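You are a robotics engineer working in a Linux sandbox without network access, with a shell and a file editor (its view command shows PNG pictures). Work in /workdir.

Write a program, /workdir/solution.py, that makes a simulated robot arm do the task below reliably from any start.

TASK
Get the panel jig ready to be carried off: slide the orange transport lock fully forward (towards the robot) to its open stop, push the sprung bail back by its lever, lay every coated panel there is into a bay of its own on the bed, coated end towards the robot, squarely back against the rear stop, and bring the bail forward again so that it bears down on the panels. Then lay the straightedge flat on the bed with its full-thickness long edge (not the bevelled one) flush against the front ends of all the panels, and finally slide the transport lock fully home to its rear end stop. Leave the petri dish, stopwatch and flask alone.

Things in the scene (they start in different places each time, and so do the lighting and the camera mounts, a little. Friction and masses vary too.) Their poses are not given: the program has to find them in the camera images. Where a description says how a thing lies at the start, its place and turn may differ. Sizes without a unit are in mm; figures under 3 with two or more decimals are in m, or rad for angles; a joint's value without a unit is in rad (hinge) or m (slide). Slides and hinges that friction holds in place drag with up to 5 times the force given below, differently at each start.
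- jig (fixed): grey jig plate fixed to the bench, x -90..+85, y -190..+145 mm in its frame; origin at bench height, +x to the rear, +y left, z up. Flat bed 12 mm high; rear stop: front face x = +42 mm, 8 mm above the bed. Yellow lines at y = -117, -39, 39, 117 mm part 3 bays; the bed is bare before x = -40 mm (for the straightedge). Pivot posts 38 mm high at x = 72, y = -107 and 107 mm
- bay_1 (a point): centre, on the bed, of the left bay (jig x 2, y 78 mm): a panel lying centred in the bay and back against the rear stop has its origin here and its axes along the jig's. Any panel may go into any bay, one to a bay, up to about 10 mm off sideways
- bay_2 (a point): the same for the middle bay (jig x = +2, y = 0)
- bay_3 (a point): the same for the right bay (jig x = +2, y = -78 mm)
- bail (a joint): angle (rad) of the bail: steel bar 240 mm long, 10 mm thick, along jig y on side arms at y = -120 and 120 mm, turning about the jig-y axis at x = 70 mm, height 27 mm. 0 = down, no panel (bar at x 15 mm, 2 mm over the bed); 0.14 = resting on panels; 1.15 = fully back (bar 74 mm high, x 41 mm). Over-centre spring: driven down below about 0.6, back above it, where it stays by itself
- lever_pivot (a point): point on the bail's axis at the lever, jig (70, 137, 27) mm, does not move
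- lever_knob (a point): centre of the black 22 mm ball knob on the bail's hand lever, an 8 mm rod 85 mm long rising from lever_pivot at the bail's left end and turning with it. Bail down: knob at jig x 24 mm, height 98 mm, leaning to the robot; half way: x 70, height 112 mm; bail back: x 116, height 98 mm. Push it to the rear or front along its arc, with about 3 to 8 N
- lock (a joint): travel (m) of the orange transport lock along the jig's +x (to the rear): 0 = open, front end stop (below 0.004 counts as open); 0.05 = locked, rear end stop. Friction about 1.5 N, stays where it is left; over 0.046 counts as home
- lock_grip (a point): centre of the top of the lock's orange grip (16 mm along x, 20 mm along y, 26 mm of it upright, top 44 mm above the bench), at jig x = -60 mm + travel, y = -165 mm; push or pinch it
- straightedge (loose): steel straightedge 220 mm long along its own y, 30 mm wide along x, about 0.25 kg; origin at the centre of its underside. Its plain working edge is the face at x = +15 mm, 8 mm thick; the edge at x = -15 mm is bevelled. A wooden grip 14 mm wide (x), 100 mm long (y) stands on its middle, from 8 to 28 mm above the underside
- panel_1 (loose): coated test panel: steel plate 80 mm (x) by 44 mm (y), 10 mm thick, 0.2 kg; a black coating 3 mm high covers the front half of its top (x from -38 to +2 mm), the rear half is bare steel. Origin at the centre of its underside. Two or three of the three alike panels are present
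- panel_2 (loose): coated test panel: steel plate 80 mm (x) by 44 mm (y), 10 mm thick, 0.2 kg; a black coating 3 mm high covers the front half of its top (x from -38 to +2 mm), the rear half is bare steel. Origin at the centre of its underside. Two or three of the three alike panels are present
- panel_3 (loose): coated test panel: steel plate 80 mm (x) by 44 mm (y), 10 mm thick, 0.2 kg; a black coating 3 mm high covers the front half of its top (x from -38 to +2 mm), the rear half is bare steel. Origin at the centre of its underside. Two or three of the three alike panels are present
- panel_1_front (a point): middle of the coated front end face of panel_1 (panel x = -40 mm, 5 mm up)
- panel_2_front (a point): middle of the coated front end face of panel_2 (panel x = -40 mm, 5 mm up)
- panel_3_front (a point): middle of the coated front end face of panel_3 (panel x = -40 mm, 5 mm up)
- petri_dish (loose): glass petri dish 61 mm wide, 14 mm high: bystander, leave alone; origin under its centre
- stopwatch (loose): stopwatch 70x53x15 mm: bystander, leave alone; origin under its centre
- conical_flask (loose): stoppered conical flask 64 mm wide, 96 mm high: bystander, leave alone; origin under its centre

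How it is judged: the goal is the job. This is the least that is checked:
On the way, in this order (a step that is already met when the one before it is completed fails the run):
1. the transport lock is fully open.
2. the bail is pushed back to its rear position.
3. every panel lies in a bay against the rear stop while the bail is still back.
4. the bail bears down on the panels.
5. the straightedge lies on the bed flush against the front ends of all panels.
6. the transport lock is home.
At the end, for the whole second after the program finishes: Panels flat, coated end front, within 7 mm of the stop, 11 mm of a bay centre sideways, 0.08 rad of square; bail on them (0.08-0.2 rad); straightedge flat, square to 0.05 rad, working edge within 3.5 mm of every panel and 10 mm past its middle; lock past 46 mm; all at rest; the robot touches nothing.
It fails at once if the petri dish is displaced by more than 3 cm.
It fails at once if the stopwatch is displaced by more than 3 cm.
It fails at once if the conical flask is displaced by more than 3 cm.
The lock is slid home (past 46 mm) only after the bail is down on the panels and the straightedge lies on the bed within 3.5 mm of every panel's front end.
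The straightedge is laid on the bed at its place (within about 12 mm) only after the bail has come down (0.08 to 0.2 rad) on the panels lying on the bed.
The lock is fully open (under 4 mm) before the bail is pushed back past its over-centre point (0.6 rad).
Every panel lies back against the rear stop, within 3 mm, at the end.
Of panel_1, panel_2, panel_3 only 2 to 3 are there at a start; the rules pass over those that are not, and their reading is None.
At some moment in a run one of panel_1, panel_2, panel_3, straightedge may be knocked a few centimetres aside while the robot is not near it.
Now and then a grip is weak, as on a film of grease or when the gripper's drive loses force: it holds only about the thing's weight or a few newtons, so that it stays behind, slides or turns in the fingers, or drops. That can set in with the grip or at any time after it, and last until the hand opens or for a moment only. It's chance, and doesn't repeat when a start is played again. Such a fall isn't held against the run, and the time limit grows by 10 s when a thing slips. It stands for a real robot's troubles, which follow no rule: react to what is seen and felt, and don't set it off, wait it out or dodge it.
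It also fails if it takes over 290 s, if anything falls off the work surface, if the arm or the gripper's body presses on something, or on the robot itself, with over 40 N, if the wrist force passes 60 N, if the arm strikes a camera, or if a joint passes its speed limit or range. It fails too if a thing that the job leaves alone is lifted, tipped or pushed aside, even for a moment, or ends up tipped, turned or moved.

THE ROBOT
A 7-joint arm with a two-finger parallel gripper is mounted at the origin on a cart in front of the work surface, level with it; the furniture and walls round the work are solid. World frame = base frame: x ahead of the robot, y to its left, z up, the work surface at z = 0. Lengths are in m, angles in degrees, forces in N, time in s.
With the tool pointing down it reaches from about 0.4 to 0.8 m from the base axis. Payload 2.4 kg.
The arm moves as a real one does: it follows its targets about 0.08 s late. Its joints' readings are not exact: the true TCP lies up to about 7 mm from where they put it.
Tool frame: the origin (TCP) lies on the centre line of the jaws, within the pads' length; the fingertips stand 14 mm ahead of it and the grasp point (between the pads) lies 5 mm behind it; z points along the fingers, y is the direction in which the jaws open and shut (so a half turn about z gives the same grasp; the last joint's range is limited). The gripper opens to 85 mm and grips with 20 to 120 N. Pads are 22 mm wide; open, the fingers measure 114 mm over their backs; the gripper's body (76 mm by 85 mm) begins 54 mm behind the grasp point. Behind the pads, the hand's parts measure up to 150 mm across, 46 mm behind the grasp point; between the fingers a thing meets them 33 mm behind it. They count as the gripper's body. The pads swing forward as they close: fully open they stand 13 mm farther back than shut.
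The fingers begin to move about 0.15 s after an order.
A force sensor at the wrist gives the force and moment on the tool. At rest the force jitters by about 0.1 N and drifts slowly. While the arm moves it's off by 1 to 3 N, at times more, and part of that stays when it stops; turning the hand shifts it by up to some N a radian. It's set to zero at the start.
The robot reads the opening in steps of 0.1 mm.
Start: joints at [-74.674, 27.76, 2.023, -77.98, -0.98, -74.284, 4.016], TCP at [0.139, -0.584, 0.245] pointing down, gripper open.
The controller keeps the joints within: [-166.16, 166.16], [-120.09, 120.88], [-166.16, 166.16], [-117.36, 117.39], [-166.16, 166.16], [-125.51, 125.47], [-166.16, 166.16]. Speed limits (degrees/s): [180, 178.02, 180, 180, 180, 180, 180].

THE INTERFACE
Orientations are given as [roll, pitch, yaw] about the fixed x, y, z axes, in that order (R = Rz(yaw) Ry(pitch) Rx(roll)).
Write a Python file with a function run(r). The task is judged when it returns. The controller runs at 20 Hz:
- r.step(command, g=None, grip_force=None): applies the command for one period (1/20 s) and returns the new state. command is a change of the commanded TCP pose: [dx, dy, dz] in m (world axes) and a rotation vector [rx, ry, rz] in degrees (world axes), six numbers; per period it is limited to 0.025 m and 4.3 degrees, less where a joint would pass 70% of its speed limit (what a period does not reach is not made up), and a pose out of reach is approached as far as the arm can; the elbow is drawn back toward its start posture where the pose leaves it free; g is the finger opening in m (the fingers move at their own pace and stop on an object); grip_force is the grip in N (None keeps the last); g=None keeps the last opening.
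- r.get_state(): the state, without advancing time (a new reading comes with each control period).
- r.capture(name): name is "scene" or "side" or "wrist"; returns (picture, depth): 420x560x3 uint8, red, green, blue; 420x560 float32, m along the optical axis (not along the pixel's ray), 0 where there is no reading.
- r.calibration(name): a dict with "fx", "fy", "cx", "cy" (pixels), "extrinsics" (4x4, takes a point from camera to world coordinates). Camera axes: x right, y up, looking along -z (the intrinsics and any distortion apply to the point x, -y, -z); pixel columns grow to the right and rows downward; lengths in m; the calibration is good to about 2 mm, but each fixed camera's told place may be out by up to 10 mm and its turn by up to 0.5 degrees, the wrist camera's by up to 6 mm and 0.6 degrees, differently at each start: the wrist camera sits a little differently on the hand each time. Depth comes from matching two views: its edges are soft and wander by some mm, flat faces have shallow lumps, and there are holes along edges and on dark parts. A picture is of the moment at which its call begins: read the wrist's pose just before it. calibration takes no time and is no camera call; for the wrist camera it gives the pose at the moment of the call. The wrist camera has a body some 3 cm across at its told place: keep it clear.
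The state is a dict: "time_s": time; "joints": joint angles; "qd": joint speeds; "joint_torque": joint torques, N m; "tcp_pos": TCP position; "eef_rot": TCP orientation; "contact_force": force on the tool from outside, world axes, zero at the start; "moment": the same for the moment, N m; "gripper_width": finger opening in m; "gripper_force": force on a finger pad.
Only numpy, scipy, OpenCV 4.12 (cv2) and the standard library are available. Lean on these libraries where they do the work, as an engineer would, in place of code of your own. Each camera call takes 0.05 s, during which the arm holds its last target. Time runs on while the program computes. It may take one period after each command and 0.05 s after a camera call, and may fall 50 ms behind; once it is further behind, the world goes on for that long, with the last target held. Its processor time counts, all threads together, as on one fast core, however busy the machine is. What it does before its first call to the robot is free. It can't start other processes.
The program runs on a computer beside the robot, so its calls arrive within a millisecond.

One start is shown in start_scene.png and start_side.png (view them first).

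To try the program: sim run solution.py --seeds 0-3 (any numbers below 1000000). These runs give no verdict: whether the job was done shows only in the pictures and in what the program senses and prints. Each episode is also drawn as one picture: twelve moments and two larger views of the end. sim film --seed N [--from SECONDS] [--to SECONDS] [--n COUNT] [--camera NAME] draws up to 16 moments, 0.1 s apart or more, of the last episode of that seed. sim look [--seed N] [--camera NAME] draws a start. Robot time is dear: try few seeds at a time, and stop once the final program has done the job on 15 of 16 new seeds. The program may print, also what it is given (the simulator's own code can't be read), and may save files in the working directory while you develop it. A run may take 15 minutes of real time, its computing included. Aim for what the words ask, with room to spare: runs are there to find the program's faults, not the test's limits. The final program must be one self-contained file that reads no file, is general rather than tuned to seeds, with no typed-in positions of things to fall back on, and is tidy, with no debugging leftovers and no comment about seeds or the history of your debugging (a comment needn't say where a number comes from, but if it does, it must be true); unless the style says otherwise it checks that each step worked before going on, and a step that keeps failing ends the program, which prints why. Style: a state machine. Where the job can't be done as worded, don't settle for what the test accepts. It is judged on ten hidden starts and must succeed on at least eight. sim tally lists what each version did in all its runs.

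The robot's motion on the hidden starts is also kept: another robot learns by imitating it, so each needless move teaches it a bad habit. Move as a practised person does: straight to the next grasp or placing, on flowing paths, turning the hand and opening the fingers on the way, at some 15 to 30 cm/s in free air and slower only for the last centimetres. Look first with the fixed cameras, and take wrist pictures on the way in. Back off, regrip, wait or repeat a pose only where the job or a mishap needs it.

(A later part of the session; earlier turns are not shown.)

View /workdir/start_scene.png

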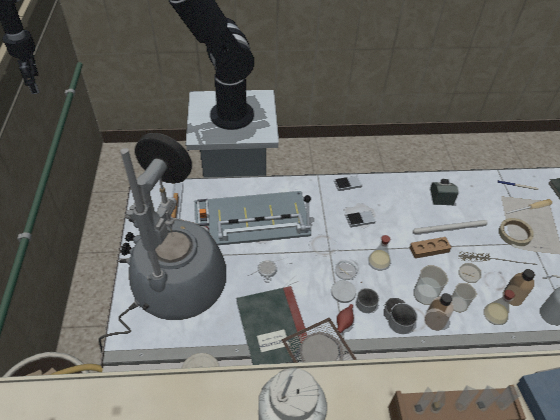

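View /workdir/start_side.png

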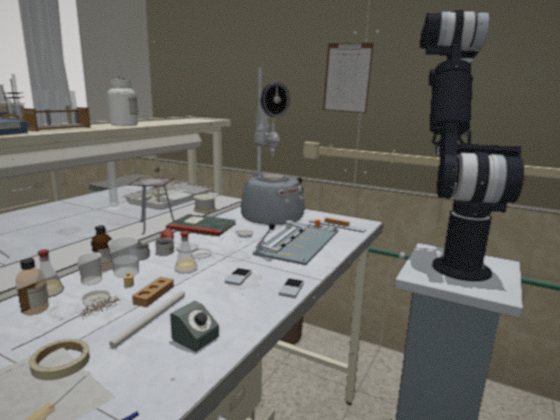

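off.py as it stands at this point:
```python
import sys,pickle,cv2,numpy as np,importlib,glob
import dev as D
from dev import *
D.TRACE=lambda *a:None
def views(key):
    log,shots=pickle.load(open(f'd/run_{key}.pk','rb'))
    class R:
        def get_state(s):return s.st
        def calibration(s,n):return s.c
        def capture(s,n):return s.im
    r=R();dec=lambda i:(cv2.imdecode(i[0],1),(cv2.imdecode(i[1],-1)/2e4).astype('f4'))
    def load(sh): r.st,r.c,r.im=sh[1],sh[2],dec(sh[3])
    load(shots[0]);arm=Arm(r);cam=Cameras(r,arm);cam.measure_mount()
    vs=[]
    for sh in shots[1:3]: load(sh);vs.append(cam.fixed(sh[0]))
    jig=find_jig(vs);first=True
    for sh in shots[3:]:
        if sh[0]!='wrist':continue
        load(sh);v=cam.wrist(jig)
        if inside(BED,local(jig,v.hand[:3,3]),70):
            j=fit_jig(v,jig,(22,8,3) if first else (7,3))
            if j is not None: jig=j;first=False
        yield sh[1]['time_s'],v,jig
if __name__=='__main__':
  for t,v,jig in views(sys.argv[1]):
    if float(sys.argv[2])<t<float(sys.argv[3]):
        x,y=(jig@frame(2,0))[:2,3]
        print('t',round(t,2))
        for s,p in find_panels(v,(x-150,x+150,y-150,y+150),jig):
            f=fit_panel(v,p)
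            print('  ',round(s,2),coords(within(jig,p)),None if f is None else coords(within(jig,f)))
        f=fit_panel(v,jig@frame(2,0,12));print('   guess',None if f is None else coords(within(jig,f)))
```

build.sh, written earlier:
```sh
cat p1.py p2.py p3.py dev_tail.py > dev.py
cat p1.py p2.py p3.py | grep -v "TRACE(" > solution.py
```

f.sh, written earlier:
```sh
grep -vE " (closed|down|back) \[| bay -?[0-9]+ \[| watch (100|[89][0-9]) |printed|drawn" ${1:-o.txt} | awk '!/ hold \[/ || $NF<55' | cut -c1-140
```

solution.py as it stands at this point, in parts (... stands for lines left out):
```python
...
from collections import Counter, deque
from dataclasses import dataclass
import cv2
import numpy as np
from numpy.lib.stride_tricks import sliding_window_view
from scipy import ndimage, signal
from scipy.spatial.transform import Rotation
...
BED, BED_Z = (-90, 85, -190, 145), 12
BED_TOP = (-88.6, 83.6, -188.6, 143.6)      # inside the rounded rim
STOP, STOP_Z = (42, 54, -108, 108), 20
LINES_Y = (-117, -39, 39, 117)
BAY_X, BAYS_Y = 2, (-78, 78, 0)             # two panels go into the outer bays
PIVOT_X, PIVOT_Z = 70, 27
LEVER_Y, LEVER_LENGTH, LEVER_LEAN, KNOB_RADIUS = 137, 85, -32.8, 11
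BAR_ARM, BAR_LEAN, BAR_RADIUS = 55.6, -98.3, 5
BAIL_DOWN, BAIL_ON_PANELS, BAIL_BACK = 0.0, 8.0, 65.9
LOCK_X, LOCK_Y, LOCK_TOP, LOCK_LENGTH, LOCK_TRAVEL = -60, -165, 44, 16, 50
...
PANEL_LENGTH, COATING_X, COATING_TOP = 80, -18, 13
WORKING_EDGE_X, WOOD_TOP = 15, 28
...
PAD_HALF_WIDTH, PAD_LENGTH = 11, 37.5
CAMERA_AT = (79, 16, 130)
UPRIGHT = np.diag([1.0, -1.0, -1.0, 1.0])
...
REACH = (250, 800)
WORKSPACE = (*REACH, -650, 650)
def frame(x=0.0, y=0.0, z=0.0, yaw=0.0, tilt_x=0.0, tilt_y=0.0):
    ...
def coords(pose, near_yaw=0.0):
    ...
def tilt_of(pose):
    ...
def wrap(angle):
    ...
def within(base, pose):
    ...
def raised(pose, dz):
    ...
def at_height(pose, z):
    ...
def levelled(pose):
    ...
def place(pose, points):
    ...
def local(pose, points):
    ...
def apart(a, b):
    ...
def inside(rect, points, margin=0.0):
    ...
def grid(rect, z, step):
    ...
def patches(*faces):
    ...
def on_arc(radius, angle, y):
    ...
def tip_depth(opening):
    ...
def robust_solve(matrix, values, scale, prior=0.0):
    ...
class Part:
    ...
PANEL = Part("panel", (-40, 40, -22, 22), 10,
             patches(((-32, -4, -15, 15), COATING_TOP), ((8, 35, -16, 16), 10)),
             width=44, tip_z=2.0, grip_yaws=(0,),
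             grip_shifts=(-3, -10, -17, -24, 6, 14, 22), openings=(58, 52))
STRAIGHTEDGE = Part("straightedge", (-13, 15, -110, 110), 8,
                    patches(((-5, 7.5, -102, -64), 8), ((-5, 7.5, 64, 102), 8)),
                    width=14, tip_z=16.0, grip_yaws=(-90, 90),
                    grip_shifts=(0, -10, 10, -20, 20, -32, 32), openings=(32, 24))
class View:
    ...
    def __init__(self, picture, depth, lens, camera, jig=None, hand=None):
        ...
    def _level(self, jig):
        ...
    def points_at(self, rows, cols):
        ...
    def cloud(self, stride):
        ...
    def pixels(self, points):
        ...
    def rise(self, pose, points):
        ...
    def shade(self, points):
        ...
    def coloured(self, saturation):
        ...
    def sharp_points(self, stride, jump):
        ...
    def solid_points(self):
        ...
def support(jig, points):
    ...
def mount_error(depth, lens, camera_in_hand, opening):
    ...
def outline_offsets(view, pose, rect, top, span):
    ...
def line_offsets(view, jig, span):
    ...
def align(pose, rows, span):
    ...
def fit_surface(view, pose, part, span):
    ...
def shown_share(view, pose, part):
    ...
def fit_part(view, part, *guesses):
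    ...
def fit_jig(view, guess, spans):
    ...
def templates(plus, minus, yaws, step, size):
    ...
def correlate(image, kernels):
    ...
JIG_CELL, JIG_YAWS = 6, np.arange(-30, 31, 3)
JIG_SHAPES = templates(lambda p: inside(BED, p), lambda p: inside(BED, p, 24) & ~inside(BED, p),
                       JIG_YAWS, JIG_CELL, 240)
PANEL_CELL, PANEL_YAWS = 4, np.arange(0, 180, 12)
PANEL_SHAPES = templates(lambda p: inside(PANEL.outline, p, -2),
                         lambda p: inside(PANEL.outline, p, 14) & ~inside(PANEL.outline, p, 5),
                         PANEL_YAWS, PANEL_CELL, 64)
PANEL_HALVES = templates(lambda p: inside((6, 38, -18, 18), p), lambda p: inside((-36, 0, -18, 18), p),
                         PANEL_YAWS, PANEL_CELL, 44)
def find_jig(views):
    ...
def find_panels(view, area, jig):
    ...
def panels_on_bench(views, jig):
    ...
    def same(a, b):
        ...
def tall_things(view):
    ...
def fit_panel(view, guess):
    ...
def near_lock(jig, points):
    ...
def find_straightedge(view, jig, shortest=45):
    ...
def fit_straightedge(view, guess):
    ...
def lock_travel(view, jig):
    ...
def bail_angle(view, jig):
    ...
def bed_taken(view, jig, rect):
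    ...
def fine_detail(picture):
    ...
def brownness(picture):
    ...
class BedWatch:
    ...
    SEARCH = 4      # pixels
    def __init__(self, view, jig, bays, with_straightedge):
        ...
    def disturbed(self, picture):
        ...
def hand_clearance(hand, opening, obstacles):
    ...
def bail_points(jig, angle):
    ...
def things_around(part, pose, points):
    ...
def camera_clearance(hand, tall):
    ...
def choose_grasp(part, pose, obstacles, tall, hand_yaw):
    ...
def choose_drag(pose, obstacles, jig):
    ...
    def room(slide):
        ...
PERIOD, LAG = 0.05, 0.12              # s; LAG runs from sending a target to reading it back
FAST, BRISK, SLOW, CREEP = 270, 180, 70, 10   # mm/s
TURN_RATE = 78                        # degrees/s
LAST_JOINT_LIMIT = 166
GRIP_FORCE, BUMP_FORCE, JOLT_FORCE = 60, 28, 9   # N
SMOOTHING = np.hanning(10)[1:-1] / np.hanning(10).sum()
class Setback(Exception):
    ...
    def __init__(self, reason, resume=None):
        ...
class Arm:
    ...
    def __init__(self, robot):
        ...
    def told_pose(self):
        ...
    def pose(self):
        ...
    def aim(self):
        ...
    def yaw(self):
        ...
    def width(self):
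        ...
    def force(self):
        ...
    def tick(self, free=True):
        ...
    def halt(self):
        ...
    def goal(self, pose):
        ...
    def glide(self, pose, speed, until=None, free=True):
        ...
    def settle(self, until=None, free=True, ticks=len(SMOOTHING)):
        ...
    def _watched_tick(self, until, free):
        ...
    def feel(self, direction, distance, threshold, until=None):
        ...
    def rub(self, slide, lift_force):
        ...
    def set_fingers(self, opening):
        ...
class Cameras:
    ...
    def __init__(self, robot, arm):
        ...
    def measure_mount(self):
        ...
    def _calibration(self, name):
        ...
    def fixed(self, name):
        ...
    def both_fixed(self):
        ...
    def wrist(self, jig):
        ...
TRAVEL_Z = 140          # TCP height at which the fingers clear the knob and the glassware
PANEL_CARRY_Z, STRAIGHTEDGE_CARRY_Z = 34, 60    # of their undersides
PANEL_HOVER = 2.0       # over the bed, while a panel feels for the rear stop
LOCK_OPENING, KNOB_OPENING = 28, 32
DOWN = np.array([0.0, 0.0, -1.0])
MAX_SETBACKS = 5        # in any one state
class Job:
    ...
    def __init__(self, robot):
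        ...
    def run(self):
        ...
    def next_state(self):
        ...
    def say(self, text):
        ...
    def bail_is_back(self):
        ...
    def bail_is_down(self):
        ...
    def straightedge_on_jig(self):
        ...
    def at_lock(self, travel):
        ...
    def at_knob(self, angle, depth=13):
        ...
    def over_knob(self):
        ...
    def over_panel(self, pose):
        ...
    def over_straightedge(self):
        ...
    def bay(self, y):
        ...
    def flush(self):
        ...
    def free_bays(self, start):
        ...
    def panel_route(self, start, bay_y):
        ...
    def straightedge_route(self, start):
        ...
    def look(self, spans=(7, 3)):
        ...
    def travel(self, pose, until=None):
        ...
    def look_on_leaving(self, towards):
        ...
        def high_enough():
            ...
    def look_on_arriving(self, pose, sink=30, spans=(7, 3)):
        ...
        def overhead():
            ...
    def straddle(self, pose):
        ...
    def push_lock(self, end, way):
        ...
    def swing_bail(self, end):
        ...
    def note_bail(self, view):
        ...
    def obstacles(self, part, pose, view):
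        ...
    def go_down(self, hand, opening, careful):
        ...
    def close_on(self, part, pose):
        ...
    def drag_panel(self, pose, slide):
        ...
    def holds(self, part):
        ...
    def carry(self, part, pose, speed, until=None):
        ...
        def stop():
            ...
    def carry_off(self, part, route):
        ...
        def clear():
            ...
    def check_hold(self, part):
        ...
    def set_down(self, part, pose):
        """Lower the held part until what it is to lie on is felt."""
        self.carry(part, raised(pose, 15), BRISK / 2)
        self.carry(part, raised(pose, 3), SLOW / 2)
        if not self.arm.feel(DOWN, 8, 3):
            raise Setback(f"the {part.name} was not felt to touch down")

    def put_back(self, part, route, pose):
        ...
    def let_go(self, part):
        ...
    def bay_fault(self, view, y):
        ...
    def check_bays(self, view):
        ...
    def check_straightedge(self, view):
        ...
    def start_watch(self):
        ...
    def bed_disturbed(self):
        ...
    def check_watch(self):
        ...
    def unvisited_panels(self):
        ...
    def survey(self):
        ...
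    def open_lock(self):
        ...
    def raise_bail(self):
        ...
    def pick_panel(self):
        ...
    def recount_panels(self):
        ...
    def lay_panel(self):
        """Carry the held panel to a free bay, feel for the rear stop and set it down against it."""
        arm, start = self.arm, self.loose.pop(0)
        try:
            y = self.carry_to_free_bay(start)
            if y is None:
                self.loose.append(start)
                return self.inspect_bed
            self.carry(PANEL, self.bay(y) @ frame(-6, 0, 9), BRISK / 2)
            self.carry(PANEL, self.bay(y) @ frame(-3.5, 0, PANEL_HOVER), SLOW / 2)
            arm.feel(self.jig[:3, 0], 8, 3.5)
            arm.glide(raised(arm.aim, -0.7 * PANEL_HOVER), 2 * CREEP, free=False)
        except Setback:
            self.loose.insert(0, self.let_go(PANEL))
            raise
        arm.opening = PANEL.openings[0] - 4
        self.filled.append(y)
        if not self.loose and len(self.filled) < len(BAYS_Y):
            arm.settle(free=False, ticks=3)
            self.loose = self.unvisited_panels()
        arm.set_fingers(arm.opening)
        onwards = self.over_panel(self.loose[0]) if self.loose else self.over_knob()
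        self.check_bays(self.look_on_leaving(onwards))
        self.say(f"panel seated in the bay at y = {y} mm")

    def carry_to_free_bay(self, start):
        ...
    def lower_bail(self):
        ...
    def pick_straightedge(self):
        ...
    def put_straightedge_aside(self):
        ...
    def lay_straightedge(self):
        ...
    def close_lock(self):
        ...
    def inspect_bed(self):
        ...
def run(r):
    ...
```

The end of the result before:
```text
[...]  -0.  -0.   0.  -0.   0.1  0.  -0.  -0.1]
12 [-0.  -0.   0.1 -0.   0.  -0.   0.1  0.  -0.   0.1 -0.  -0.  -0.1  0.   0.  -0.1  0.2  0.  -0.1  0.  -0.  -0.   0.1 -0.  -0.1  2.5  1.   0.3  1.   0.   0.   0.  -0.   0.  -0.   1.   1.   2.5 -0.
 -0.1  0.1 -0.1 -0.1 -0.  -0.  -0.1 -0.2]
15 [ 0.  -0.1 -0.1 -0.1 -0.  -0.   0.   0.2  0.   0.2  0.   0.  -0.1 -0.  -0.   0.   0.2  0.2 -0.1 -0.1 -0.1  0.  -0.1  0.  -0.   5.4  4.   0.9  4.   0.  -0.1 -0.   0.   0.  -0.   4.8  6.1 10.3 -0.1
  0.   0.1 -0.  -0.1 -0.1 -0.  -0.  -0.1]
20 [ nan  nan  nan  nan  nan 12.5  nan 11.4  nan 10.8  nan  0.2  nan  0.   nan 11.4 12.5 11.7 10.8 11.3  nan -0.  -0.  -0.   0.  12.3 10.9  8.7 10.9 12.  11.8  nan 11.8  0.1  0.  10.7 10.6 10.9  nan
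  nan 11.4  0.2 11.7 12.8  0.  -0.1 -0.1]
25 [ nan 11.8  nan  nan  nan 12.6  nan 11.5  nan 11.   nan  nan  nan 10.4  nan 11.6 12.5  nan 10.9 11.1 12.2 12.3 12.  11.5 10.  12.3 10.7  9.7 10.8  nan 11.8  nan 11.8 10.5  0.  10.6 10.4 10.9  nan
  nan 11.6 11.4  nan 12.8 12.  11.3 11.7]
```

```bash
cd /workdir && cat > off3.py <<'EOF'
from off import *
def one(view,part,pose):
    for span in (10, 6, 3):
        pose = fit_surface(view, pose, part, span)
        rows, total = outline_offsets(view, pose, part.outline, part.top, span)
        pose, agreeing = align(pose, rows, span)
    rise = view.rise(pose, part.surface)
    return pose, agreeing / total + 2 * np.mean(np.exp(-rise[rise < 4] ** 2))
for key in ('88400','06468','06629','58035'):
  for t,v,jig in views(key):
    if not(15<t<60) or v.hand[2,3]<100:continue
    for y in BAYS_Y:
        b=jig@frame(2,y,12)
        if shown_share(v,b,PANEL)<.5:continue
        f=fit_part(v,PANEL,b)
        if f is None:continue
        p0,m0=one(v,PANEL,b)
        o=[]
        for d in (-11,-13,10,12,15):
            p,m=one(v,PANEL,b@frame(d));x=coords(within(p0,p))[0]
            o.append('%5.1f:%5.2f'%(x,m-m0) if abs(x)>1.5 else '     .     ')
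        print(key,'%.1f'%t,'%4d'%y,*o)
EOF
python3 off3.py
```

```text
88400 16.2  -78      .      -12.0:-0.69  12.6:-0.63  12.7:-0.63  12.7:-0.63
88400 22.1  -78 -10.8:-0.49 -12.8:-0.55  11.9:-0.49  12.1:-0.47  11.8:-0.50
88400 22.1    0      .           .       14.3:-0.84  14.3:-0.84  14.4:-0.85
88400 22.4  -78 -10.9:-0.55 -12.9:-0.66  11.6:-0.56  11.7:-0.54  11.8:-0.53
88400 22.4    0      .           .       14.7:-0.90  14.7:-0.89  14.7:-0.89
88400 22.8  -78      .      -12.0:-0.58  12.6:-0.55  12.6:-0.55  12.5:-0.54
88400 22.8    0      .           .       14.2:-0.91  14.3:-0.92  14.2:-0.96
88400 23.3  -78 -11.1:-0.62 -13.1:-0.68  11.4:-0.50  11.3:-0.52  11.6:-0.51
88400 23.3    0      .      -10.4:-0.48  14.5:-0.86  14.7:-0.85  14.5:-0.88
88400 23.9  -78      .      -13.0:-0.63  11.1:-0.54  11.0:-0.53  10.8:-0.52
88400 23.9    0      .       -9.6:-0.47  14.1:-0.79  14.1:-0.80  14.0:-0.78
88400 24.4  -78 -11.2:-0.53 -13.2:-0.64  11.4:-0.56  11.4:-0.55  11.4:-0.57
88400 24.4    0      .      -11.1:-0.56  13.9:-0.68  14.0:-0.68  14.1:-0.68
88400 24.9  -78  -9.7:-0.50 -13.2:-0.66  10.5:-0.67  10.6:-0.66  10.5:-0.67
88400 24.9    0      .      -10.2:-0.48  14.1:-0.69  13.9:-0.68  14.0:-0.69
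06468 16.2  -78      .      -12.9:-0.75  11.4:-0.59  11.6:-0.60  11.6:-0.60
06468 24.1  -78      .      -11.9:-0.51  12.4:-0.50  12.4:-0.49  12.4:-0.49
06468 24.1    0      .      -12.8:-0.72  11.7:-0.53  11.6:-0.53  11.7:-0.52
06468 32.7  -78 -11.4:-0.51 -13.4:-0.69  10.8:-0.61  10.9:-0.65  10.9:-0.66
06468 32.7   78      .      -13.1:-0.69  11.1:-0.52  11.1:-0.55  11.1:-0.54
06468 32.7    0      .      -12.1:-0.53  12.2:-0.51  12.3:-0.51  12.2:-0.51
06468 34.0   78 -13.7:-1.12 -13.4:-1.10  11.8:-0.65  12.2:-0.63  12.1:-0.61
06468 34.0    0      .      -13.8:-1.04  12.1:-0.55  12.0:-0.56  12.0:-0.54
06468 36.0   78  -9.4:-0.62 -12.9:-1.18      .       11.3:-0.60  11.3:-0.60
06468 37.9  -78 -21.5:-1.06 -21.5:-1.06      .           .       10.2:-0.54
06468 44.4  -78 -18.1:-1.06 -18.1:-1.07  12.2:-0.39  12.2:-0.40  12.1:-0.38
06468 44.4    0 -19.2:-0.83 -19.2:-0.89  10.8:-0.42  11.0:-0.42  10.9:-0.42
06468 45.1  -78 -19.3:-0.76 -19.2:-0.85   9.1:-0.39   9.5:-0.37   9.4:-0.37
06468 48.6  -78 -11.0:-0.84 -13.0:-0.88  10.9:-0.18  11.1:-0.21  10.9:-0.19
06629 16.0  -78  -9.1:-0.51 -12.5:-0.73  11.9:-0.66  12.0:-0.67  11.9:-0.67
06629 25.8  -78      .      -12.9:-0.73  11.8:-0.63  11.8:-0.64  11.7:-0.63
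06629 25.8   78  -9.4:-0.52 -12.8:-0.72  12.0:-0.64  11.8:-0.62  11.8:-0.62
06629 27.0   78      .      -12.2:-0.89  11.8:-0.53  11.8:-0.54  11.9:-0.53
06629 29.1   78 -11.4:-0.79 -20.8:-1.17      .       10.5:-0.54  10.5:-0.51
06629 31.0  -78 -22.6:-1.12 -22.4:-1.14      .           .       10.2:-0.50
06629 37.6  -78 -19.4:-0.98 -19.4:-0.96  10.4:-0.30  10.6:-0.31  10.5:-0.33
06629 38.4  -78 -17.9:-0.57 -18.1:-0.54  10.3:-0.16  10.5:-0.19  10.4:-0.19
06629 42.2  -78 -11.0:-0.82 -13.0:-0.86  10.8:-0.28  10.9:-0.29  10.9:-0.28
58035 31.1  -78 -10.5:-0.63 -12.5:-0.77  11.8:-0.63  12.0:-0.63  11.9:-0.63
58035 38.3  -78      .      -12.1:-0.59  12.5:-0.53  12.5:-0.53  12.6:-0.55
58035 38.3    0  -9.2:-0.53 -12.6:-0.74  11.5:-0.52  11.4:-0.51  11.5:-0.52
58035 46.0  -78      .      -13.0:-0.71  11.5:-0.75  11.4:-0.75  11.4:-0.73
58035 46.0   78      .      -12.5:-0.68  11.6:-0.60  11.7:-0.59  11.6:-0.60
58035 46.0    0      .      -12.1:-0.59  12.9:-0.58  12.7:-0.57  12.8:-0.55
58035 47.2   78      .      -11.9:-0.93  12.1:-0.66  12.1:-0.67  12.0:-0.68
58035 47.2    0 -11.0:-0.87 -13.9:-1.16  11.4:-0.60  11.2:-0.59  11.4:-0.62
58035 49.3   78 -11.0:-0.79 -13.8:-1.22  12.1:-0.63  11.3:-0.61  11.9:-0.65
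58035 51.0  -78  -9.3:-0.68 -20.9:-1.14  11.6:-0.51  11.7:-0.52  11.8:-0.53
58035 54.0  -78 -11.3:-0.72 -20.6:-1.07      .       10.4:-0.52  10.5:-0.50
58035 54.0   78      .      -19.6:-1.06      .       12.0:-0.51  15.0:-0.58
58035 54.0    0      .      -19.7:-1.08  10.4:-0.53  10.2:-0.52  10.7:-0.50
58035 58.6  -78 -19.5:-1.01 -19.5:-1.02  10.8:-0.36  10.7:-0.34  10.7:-0.34
58035 58.6    0 -19.4:-0.80 -19.4:-0.80  10.4:-0.28  10.2:-0.28  10.5:-0.31
```

```bash
cd /workdir && sed -i 's/_slips = .*/_slips = [5, 7, 7]/' sag_tail.py && cat dev.py sag_tail.py > sag.py; sim run sag.py --seeds 107 > o2.txt 2>&1; sh f.sh o2.txt; python3 - <<'EOF'
import pickle,numpy as np
log,_=pickle.load(open('/workdir/d/run_88400.pk','rb'))
for c,g,s in log:
    n=np.linalg.norm(s['contact_force'])
    if n>18:print('%.2f'%s['time_s'],s['contact_force'].round(),round(s['tcp_pos'][2]*1e3,1))
EOF
```

```text
seed 107: ran (60.88 s, 0.43 s of it while the program computed)
  peaks (forces smoothed over 0.04 s; joint_speed as a share of its limit): {'wrist_N': 34.76, 'joint_speed': 0.55}
    KEY 88400
      0.0 s  found the jig and 3 panels
      6.1 s  lock open (1.1 mm)
      9.7 s  bail back (65.5 degrees)
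          10.74 found [536.4 272.5   0.2 -22.5   0.2   0.1] [-13.    5.7   0.2   1.5   0.1   0.1]
          10.74 grasp 17.5 [-3.   0.  13.8  0.  -0.   0. ] 58
     12.4 s  lay_panel: the panel slipped out of the fingers
          13.14 found [536.  272.4   0.2 -22.5  -0.1   0.3] [ 1.4  0.6  0.2  0.  -0.1  0.2]
          13.14 grasp 17.5 [-3.   0.  13.8  0.  -0.   0. ] 58
     16.4 s  INJECT panel 5
     18.1 s  lay_panel: the panel at y = -78 mm lies 3.6 mm short of the stop, -0.7 mm aside and -0.4 degrees askew
          18.44 found [494.1 -25.5  12.1   3.9  -0.1   0. ] [-3.8 -0.5  0.1 -0.  -0.1  0. ]
          18.44 grasp 5.7 [-3.   0.  13.8  0.  -0.   0. ] 58
     22.5 s  panel seated in the bay at y = -78 mm
          23.99 found [427.  310.9   0.2  17.4   0.1   0.2] [-7.6  0.   0.2 -6.6  0.2  0.1]
          23.99 grasp 44.2 [-3.   0.  13.8  0.  -0.   0. ] 58
     26.8 s  INJECT panel 7
     28.4 s  lay_panel: the panel at y = 0 mm lies 2.7 mm short of the stop, 0.5 mm aside and 0.0 degrees askew
          28.74 found [489.5  53.7  12.1   4.    0.1   0. ] [-3.2  0.7  0.1  0.1  0.1  0. ]
          28.74 grasp 5.5 [-3.   0.  13.8  0.  -0.   0. ] 58
     32.9 s  panel seated in the bay at y = 0 mm
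          34.29 found [522.3 382.9   0.3 -94.6  -0.    0.3] [-11.6 -13.    0.3   1.4  -0.3  -0.1]
          34.29 grasp inf [-3.   0.  13.8  0.  -0.  -0. ] 58
     37.4 s  INJECT panel 7
     39.0 s  lay_panel: the panel at y = 78 mm lies 5.2 mm short of the stop, 0.7 mm aside and 0.1 degrees askew
          39.34 found [482.6 131.6  12.3   4.   -0.1  -0.2] [-5.1  0.9  0.3  0.2 -0.1 -0.2]
          39.34 grasp 6.4 [-3.   0.  13.8  0.  -0.   0. ] 58
     43.5 s  panel seated in the bay at y = 78 mm
     46.8 s  bail down on the panels (8.5 degrees)
          48.84 found [ 448.2 -268.4    0.5   90.9    0.3    0.1] 0.9
          48.84 grasp 70.1 [  0.   -0.   30.4 -90.    0.    0. ] 32
     52.1 s  INJECT edge 9
          54.94 edge [ 0.6 -0.2  0.1 -0.   0.  -0.5]
     54.9 s  straightedge flush (widest gap -0.5 mm)
     59.2 s  lock home (50.6 mm)
     59.2 s  the jig is ready to be carried off
1 run
17.14 [-5.  2. 28.] 26.8
27.44 [-8.  1. 40.] 26.8
27.49 [-4.  1. 25.] 26.9
29.99 [-1.  2. 19.] 26.7
38.04 [-9.  1. 37.] 25.8
38.09 [-4.  0. 27.] 25.8
52.89 [-0.  1. 22.] 43.0
52.94 [-7.  4. 40.] 42.9
```

```bash
cd /workdir && python3 - <<'EOF'
s=open('p3.py').read()
for a in ("self.carry(part, raised(pose, 3), SLOW / 2)","self.carry(PANEL, self.bay(y) @ frame(-3.5, 0, PANEL_HOVER), SLOW / 2)"):
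    assert s.count(a)==1; s=s.replace(a,a.replace("SLOW / 2","SLOW / 3"))
open('p3.py','w').write(s)
EOF
sh build.sh; awk 'length>110' solution.py; python3 -m pyflakes solution.py 2>&1 | head; sim run solution.py --seeds 200-207 > o.txt 2>&1; cut -c1-170 o.txt
```

```text
seed 200: ran (44.88 s, 0.38 s of it while the program computed)
  peaks (forces smoothed over 0.04 s; joint_speed as a share of its limit): {'wrist_N': 17.88, 'joint_speed': 0.5}
  printed:
      0.0 s  found the jig and 2 panels
      6.1 s  lock open (0.0 mm)
      9.7 s  bail back (66.0 degrees)
     19.3 s  panel seated in the bay at y = -78 mm
     27.4 s  panel seated in the bay at y = 78 mm
     30.6 s  bail down on the panels (8.5 degrees)
     39.1 s  straightedge flush (widest gap -0.0 mm)
     43.5 s  lock home (50.4 mm)
     43.5 s  the jig is ready to be carried off
seed 201: ran (47.33 s, 0.33 s of it while the program computed)
  peaks (forces smoothed over 0.04 s; joint_speed as a share of its limit): {'wrist_N': 15.97, 'joint_speed': 0.54}
  printed:
      0.0 s  found the jig and 2 panels
      6.1 s  lock open (1.1 mm)
      9.7 s  bail back (65.5 degrees)
     16.6 s  panel seated in the bay at y = -78 mm
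     24.1 s  lay_panel: the panel at y = -78 mm is out of its bay
     29.3 s  panel seated in the bay at y = -78 mm
     32.6 s  bail down on the panels (8.5 degrees)
     41.4 s  straightedge flush (widest gap -0.0 mm)
     45.9 s  lock home (50.2 mm)
     45.9 s  the jig is ready to be carried off
seed 202: ran (41.08 s, 0.28 s of it while the program computed)
  peaks (forces smoothed over 0.04 s; joint_speed as a share of its limit): {'wrist_N': 16.36, 'joint_speed': 0.55}
  printed:
      0.0 s  found the jig and 2 panels
      6.1 s  lock open (0.9 mm)
      9.7 s  bail back (65.5 degrees)
     16.2 s  panel seated in the bay at y = -78 mm
     23.6 s  panel seated in the bay at y = 78 mm
     26.8 s  bail down on the panels (8.5 degrees)
     35.3 s  straightedge flush (widest gap -0.6 mm)
     39.7 s  lock home (49.9 mm)
     39.7 s  the jig is ready to be carried off
seed 203: ran (42.87 s, 0.27 s of it while the program computed)
  peaks (forces smoothed over 0.04 s; joint_speed as a share of its limit): {'wrist_N': 10.87, 'joint_speed': 0.53}
  printed:
      0.0 s  found the jig and 2 panels
      6.3 s  lock open (0.4 mm)
      9.9 s  bail back (65.5 degrees)
     18.0 s  panel seated in the bay at y = -78 mm
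     24.6 s  panel seated in the bay at y = 78 mm
     27.9 s  bail down on the panels (8.5 degrees)
     37.3 s  straightedge flush (widest gap -0.2 mm)
     41.5 s  lock home (50.3 mm)
     41.5 s  the jig is ready to be carried off
seed 204: ran (55.12 s, 0.22 s of it while the program computed)
  peaks (forces smoothed over 0.04 s; joint_speed as a share of its limit): {'wrist_N': 14.59, 'joint_speed': 0.54}
  printed:
      0.0 s  found the jig and 3 panels
      5.9 s  lock open (0.3 mm)
      9.5 s  bail back (65.5 degrees)
     12.3 s  lay_panel: the panel slipped out of the fingers
     18.4 s  panel seated in the bay at y = -78 mm
     25.6 s  panel seated in the bay at y = 0 mm
     32.5 s  lay_panel: the panel at y = -78 mm lies -0.7 mm short of the stop, -11.1 mm aside and 0.9 degrees askew
     37.6 s  panel seated in the bay at y = -78 mm
     40.9 s  bail down on the panels (8.5 degrees)
     49.5 s  straightedge flush (widest gap -0.2 mm)
     53.7 s  lock home (49.3 mm)
     53.7 s  the jig is ready to be carried off
seed 205: ran (58.53 s, 0.17 s of it while the program computed)
  peaks (forces smoothed over 0.04 s; joint_speed as a share of its limit): {'wrist_N': 19.87, 'joint_speed': 0.5}
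  printed:
      0.0 s  found the jig and 3 panels
      5.6 s  lock open (0.5 mm)
      9.2 s  bail back (65.5 degrees)
     20.5 s  panel seated in the bay at y = -78 mm
     28.2 s  lay_panel: the panel at y = -78 mm is out of its bay
     33.1 s  panel seated in the bay at y = -78 mm
     41.2 s  panel seated in the bay at y = 78 mm
     44.5 s  bail down on the panels (8.5 degrees)
     52.9 s  straightedge flush (widest gap -0.1 mm)
     57.1 s  lock home (50.5 mm)
     57.1 s  the jig is ready to be carried off
seed 206: ran (53.38 s, 0.23 s of it while the program computed)
  peaks (forces smoothed over 0.04 s; joint_speed as a share of its limit): {'wrist_N': 18.93, 'joint_speed': 0.61}
  printed:
      0.0 s  found the jig and 3 panels
      5.7 s  lock open (0.7 mm)
      9.3 s  bail back (65.5 degrees)
     16.5 s  panel seated in the bay at y = -78 mm
     23.6 s  panel seated in the bay at y = 0 mm
     28.4 s  lay_panel: the panel slipped out of the fingers
     36.1 s  panel seated in the bay at y = 78 mm
     39.4 s  bail down on the panels (8.5 degrees)
     47.6 s  straightedge flush (widest gap 0.0 mm)
     52.0 s  lock home (50.1 mm)
     52.0 s  the jig is ready to be carried off
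seed 207: ran (39.94 s, 0.34 s of it while the program computed)
  peaks (forces smoothed over 0.04 s; joint_speed as a share of its limit): {'wrist_N': 16.97, 'joint_speed': 0.51}
  printed:
      0.0 s  found the jig and 2 panels
      5.8 s  lock open (0.2 mm)
      9.4 s  bail back (65.5 degrees)
     15.8 s  panel seated in the bay at y = -78 mm
     22.7 s  panel seated in the bay at y = 78 mm
     25.9 s  bail down on the panels (8.5 degrees)
     34.2 s  straightedge flush (widest gap 0.1 mm)
     38.5 s  lock home (50.5 mm)
     38.5 s  the jig is ready to be carried off
seed 200 drawn, picture: /workdir/pics/film_69_200.png
seed 201 drawn, picture: /workdir/pics/film_69_201.png
seed 202 drawn, picture: /workdir/pics/film_69_202.png
seed 203 drawn, picture: /workdir/pics/film_69_203.png
seed 204 drawn, picture: /workdir/pics/film_69_204.png
seed 205 drawn, picture: /workdir/pics/film_69_205.png
seed 206 drawn, picture: /workdir/pics/film_69_206.png
seed 207 drawn, picture: /workdir/pics/film_69_207.png
8 run
```

```bash
cd /workdir && sim run solution.py --seeds 208-215 > o3.txt 2>&1; cut -c1-170 o3.txt; python3 - <<'EOF'
import cv2,glob,numpy as np
ims=[];st=[]
for s in range(200,216):
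    f=sorted(glob.glob(f'/workdir/pics/film_*_{s}.png'))[-1];im=cv2.imread(f)
    e=cv2.resize(im[675+130:675+330,600+180:600+440],None,fx=1.85,fy=1.85,interpolation=cv2.INTER_CUBIC)
    cv2.putText(e,str(s),(5,25),0,.8,(0,0,255),2);ims.append(e)
    a=np.hstack([im[70:170,60:300],im[450+70:450+170,900+60:1200]]);a=cv2.resize(a,None,fx=2,fy=2,interpolation=cv2.INTER_CUBIC)
    cv2.putText(a,str(s),(5,25),0,.8,(0,0,255),2);st.append(a)
cv2.imwrite('/workdir/pics/ends.png',np.vstack([np.hstack(ims[i:i+4]) for i in range(0,16,4)]))
cv2.imwrite('/workdir/pics/startend.png',np.vstack([np.hstack(st[i:i+2]) for i in range(0,16,2)]))
EOF
```

```text
seed 208: ran (86.99 s, 0.44 s of it while the program computed)
  peaks (forces smoothed over 0.04 s; joint_speed as a share of its limit): {'wrist_N': 37.7, 'joint_speed': 0.51}
  printed:
      0.0 s  found the jig and 3 panels
      6.0 s  lock open (0.5 mm)
      9.6 s  bail back (65.5 degrees)
     16.1 s  panel seated in the bay at y = -78 mm
     23.6 s  panel seated in the bay at y = 0 mm
     31.5 s  panel seated in the bay at y = 78 mm
     34.8 s  bail down on the panels (8.5 degrees)
     37.4 s  pick_straightedge: something on the bed has moved
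     39.0 s  inspect_bed: the panel at y = 0 mm lies 1.4 mm short of the stop, -3.2 mm aside and 4.5 degrees askew; the panel at y = 78 mm is out of its bay
     42.3 s  bail back (65.5 degrees)
     48.0 s  pick_panel: the panel had to be drawn clear of its neighbour
     53.2 s  pick_panel: the panel had to be drawn clear of its neighbour
     56.1 s  something lies in the bay at y = 0 mm
     57.9 s  lay_panel: the hand met something in its way
     60.9 s  something lies in the bay at y = 78 mm
     62.7 s  lay_panel: the hand met something in its way
     66.4 s  pick_panel: the hand met something in its way
     73.0 s  lay_panel: the panel at y = -78 mm is out of its bay
     77.7 s  pick_panel: the panel had to be drawn clear of its neighbour
     81.5 s  something lies in the bay at y = -78 mm
     84.6 s  panel seated in the bay at y = 78 mm
     85.0 s  pick_panel: no panel is seen where one was expected
     85.6 s  pick_panel: no panel is seen where one was expected
     85.6 s  giving up: pick_panel keeps failing
seed 209: ran (49.09 s, 0.34 s of it while the program computed)
  peaks (forces smoothed over 0.04 s; joint_speed as a share of its limit): {'wrist_N': 14.3, 'joint_speed': 0.57}
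  printed:
      0.0 s  found the jig and 3 panels
      6.1 s  lock open (0.8 mm)
      9.7 s  bail back (65.5 degrees)
     17.2 s  panel seated in the bay at y = -78 mm
     23.9 s  panel seated in the bay at y = 0 mm
     31.4 s  panel seated in the bay at y = 78 mm
     34.7 s  bail down on the panels (8.5 degrees)
     43.5 s  straightedge flush (widest gap 0.2 mm)
     47.7 s  lock home (50.8 mm)
     47.7 s  the jig is ready to be carried off
seed 210: ran (44.53 s, 0.33 s of it while the program computed)
  peaks (forces smoothed over 0.04 s; joint_speed as a share of its limit): {'wrist_N': 16.11, 'joint_speed': 0.5}
  printed:
      0.0 s  found the jig and 2 panels
      5.8 s  lock open (0.5 mm)
      9.4 s  bail back (65.5 degrees)
     18.3 s  panel seated in the bay at y = -78 mm
     27.2 s  panel seated in the bay at y = 78 mm
     30.4 s  bail down on the panels (8.5 degrees)
     38.9 s  straightedge flush (widest gap 0.1 mm)
     43.1 s  lock home (50.7 mm)
     43.1 s  the jig is ready to be carried off
seed 211: ran (52.34 s, 0.49 s of it while the program computed)
  peaks (forces smoothed over 0.04 s; joint_speed as a share of its limit): {'wrist_N': 16.11, 'joint_speed': 0.54}
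  printed:
      0.0 s  found the jig and 2 panels
      6.4 s  lock open (0.1 mm)
     10.0 s  bail back (65.5 degrees)
     16.8 s  panel seated in the bay at y = -78 mm
     23.9 s  panel seated in the bay at y = 78 mm
     27.2 s  bail down on the panels (8.5 degrees)
     36.0 s  straightedge flush (widest gap -0.1 mm)
     37.7 s  close_lock: something on the bed has moved
     39.5 s  inspect_bed: the straightedge is not at its place
     46.4 s  straightedge flush (widest gap -0.3 mm)
     50.9 s  lock home (50.2 mm)
     50.9 s  the jig is ready to be carried off
seed 212: ran (59.21 s, 0.41 s of it while the program computed)
  peaks (forces smoothed over 0.04 s; joint_speed as a share of its limit): {'wrist_N': 15.79, 'joint_speed': 0.74}
  printed:
      0.0 s  found the jig and 2 panels
      6.1 s  lock open (0.3 mm)
      9.7 s  bail back (66.0 degrees)
     18.3 s  panel seated in the bay at y = -78 mm
     28.1 s  panel seated in the bay at y = 78 mm
     34.2 s  pick_panel: the panel had to be drawn clear of its neighbour
     40.6 s  pick_panel: the hand met something in its way
     44.7 s  pick_panel: the panel had to be drawn clear of its neighbour
     48.8 s  pick_panel: the panel had to be drawn clear of its neighbour
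     53.3 s  pick_panel: the panel had to be drawn clear of its neighbour
     57.9 s  pick_panel: the panel had to be drawn clear of its neighbour
     57.9 s  giving up: pick_panel keeps failing
seed 213: ran (48.78 s, 0.23 s of it while the program computed)
  peaks (forces smoothed over 0.04 s; joint_speed as a share of its limit): {'wrist_N': 14.96, 'joint_speed': 0.56}
  printed:
      0.0 s  found the jig and 3 panels
      5.8 s  lock open (0.1 mm)
      9.4 s  bail back (65.5 degrees)
     16.7 s  panel seated in the bay at y = -78 mm
     24.2 s  panel seated in the bay at y = 0 mm
     31.2 s  panel seated in the bay at y = 78 mm
     34.5 s  bail down on the panels (8.5 degrees)
     43.1 s  straightedge flush (widest gap 0.1 mm)
     47.4 s  lock home (49.8 mm)
     47.4 s  the jig is ready to be carried off
seed 214: ran (52.27 s, 0.22 s of it while the program computed)
  peaks (forces smoothed over 0.04 s; joint_speed as a share of its limit): {'wrist_N': 14.36, 'joint_speed': 0.55}
  printed:
      0.0 s  found the jig and 3 panels
      6.4 s  lock open (0.2 mm)
     10.0 s  bail back (65.5 degrees)
     20.3 s  panel seated in the bay at y = -78 mm
     27.2 s  panel seated in the bay at y = 0 mm
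     34.2 s  panel seated in the bay at y = 78 mm
     37.5 s  bail down on the panels (8.5 degrees)
     46.4 s  straightedge flush (widest gap 0.1 mm)
     50.9 s  lock home (50.5 mm)
     50.9 s  the jig is ready to be carried off
seed 215: ran (44.25 s, 0.35 s of it while the program computed)
  peaks (forces smoothed over 0.04 s; joint_speed as a share of its limit): {'wrist_N': 17.19, 'joint_speed': 0.54}
  printed:
      0.0 s  found the jig and 2 panels
      6.1 s  lock open (0.6 mm)
      9.7 s  bail back (65.5 degrees)
     19.4 s  panel seated in the bay at y = -78 mm
     26.6 s  panel seated in the bay at y = 78 mm
     29.9 s  bail down on the panels (8.5 degrees)
     38.5 s  straightedge flush (widest gap -0.2 mm)
     42.9 s  lock home (50.2 mm)
     42.9 s  the jig is ready to be carried off
seed 208 drawn, picture: /workdir/pics/film_77_208.png
seed 209 drawn, picture: /workdir/pics/film_77_209.png
seed 210 drawn, picture: /workdir/pics/film_77_210.png
seed 211 drawn, picture: /workdir/pics/film_77_211.png
seed 212 drawn, picture: /workdir/pics/film_77_212.png
seed 213 drawn, picture: /workdir/pics/film_77_213.png
seed 214 drawn, picture: /workdir/pics/film_77_214.png
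seed 215 drawn, picture: /workdir/pics/film_77_215.png
8 run
```

View /workdir/pics/film_77_212.png

```bash
cd /workdir && sim film --seed 208 --from 39 --to 64 --n 16 --camera wrist; cp pics/$(ls -t pics | head -1) pics/a208.png;  sim film --seed 208 --from 63 --to 86 --n 16 --camera wrist; cp pics/$(ls -t pics | head -1) pics/b208.png; sim film --seed 212 --from 28 --to 46 --n 16 --camera wrist; cp pics/$(ls -t pics | head -1) pics/a212.png
```

View /workdir/pics/a212.png

View /workdir/pics/a208.png

View /workdir/pics/b208.png

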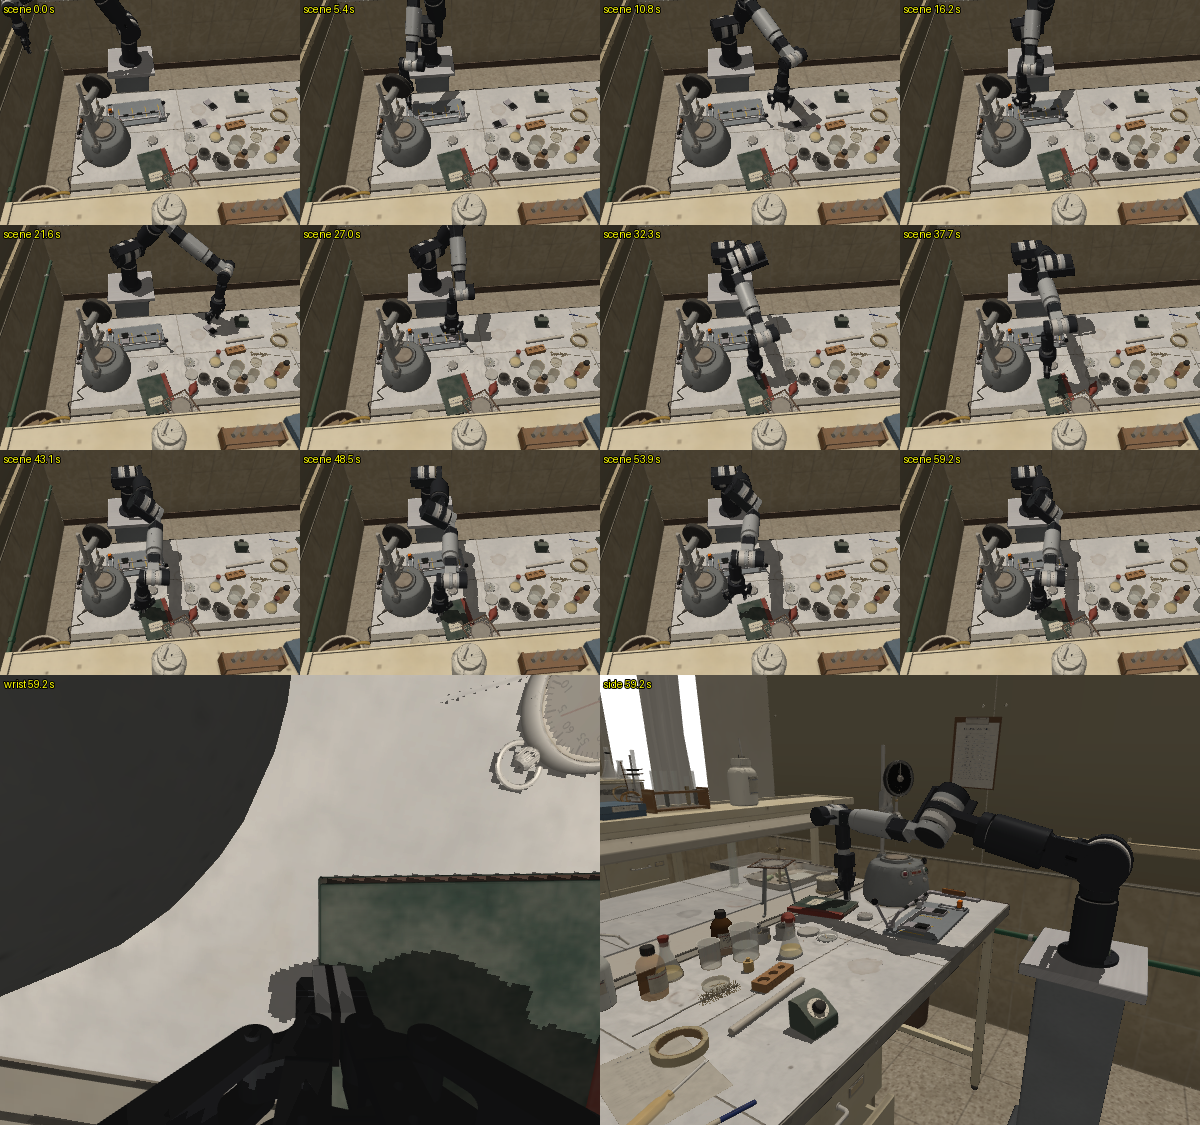

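```text
picture: /workdir/pics/part_7_208.png
picture: /workdir/pics/part_8_208.png
picture: /workdir/pics/part_9_212.png
```

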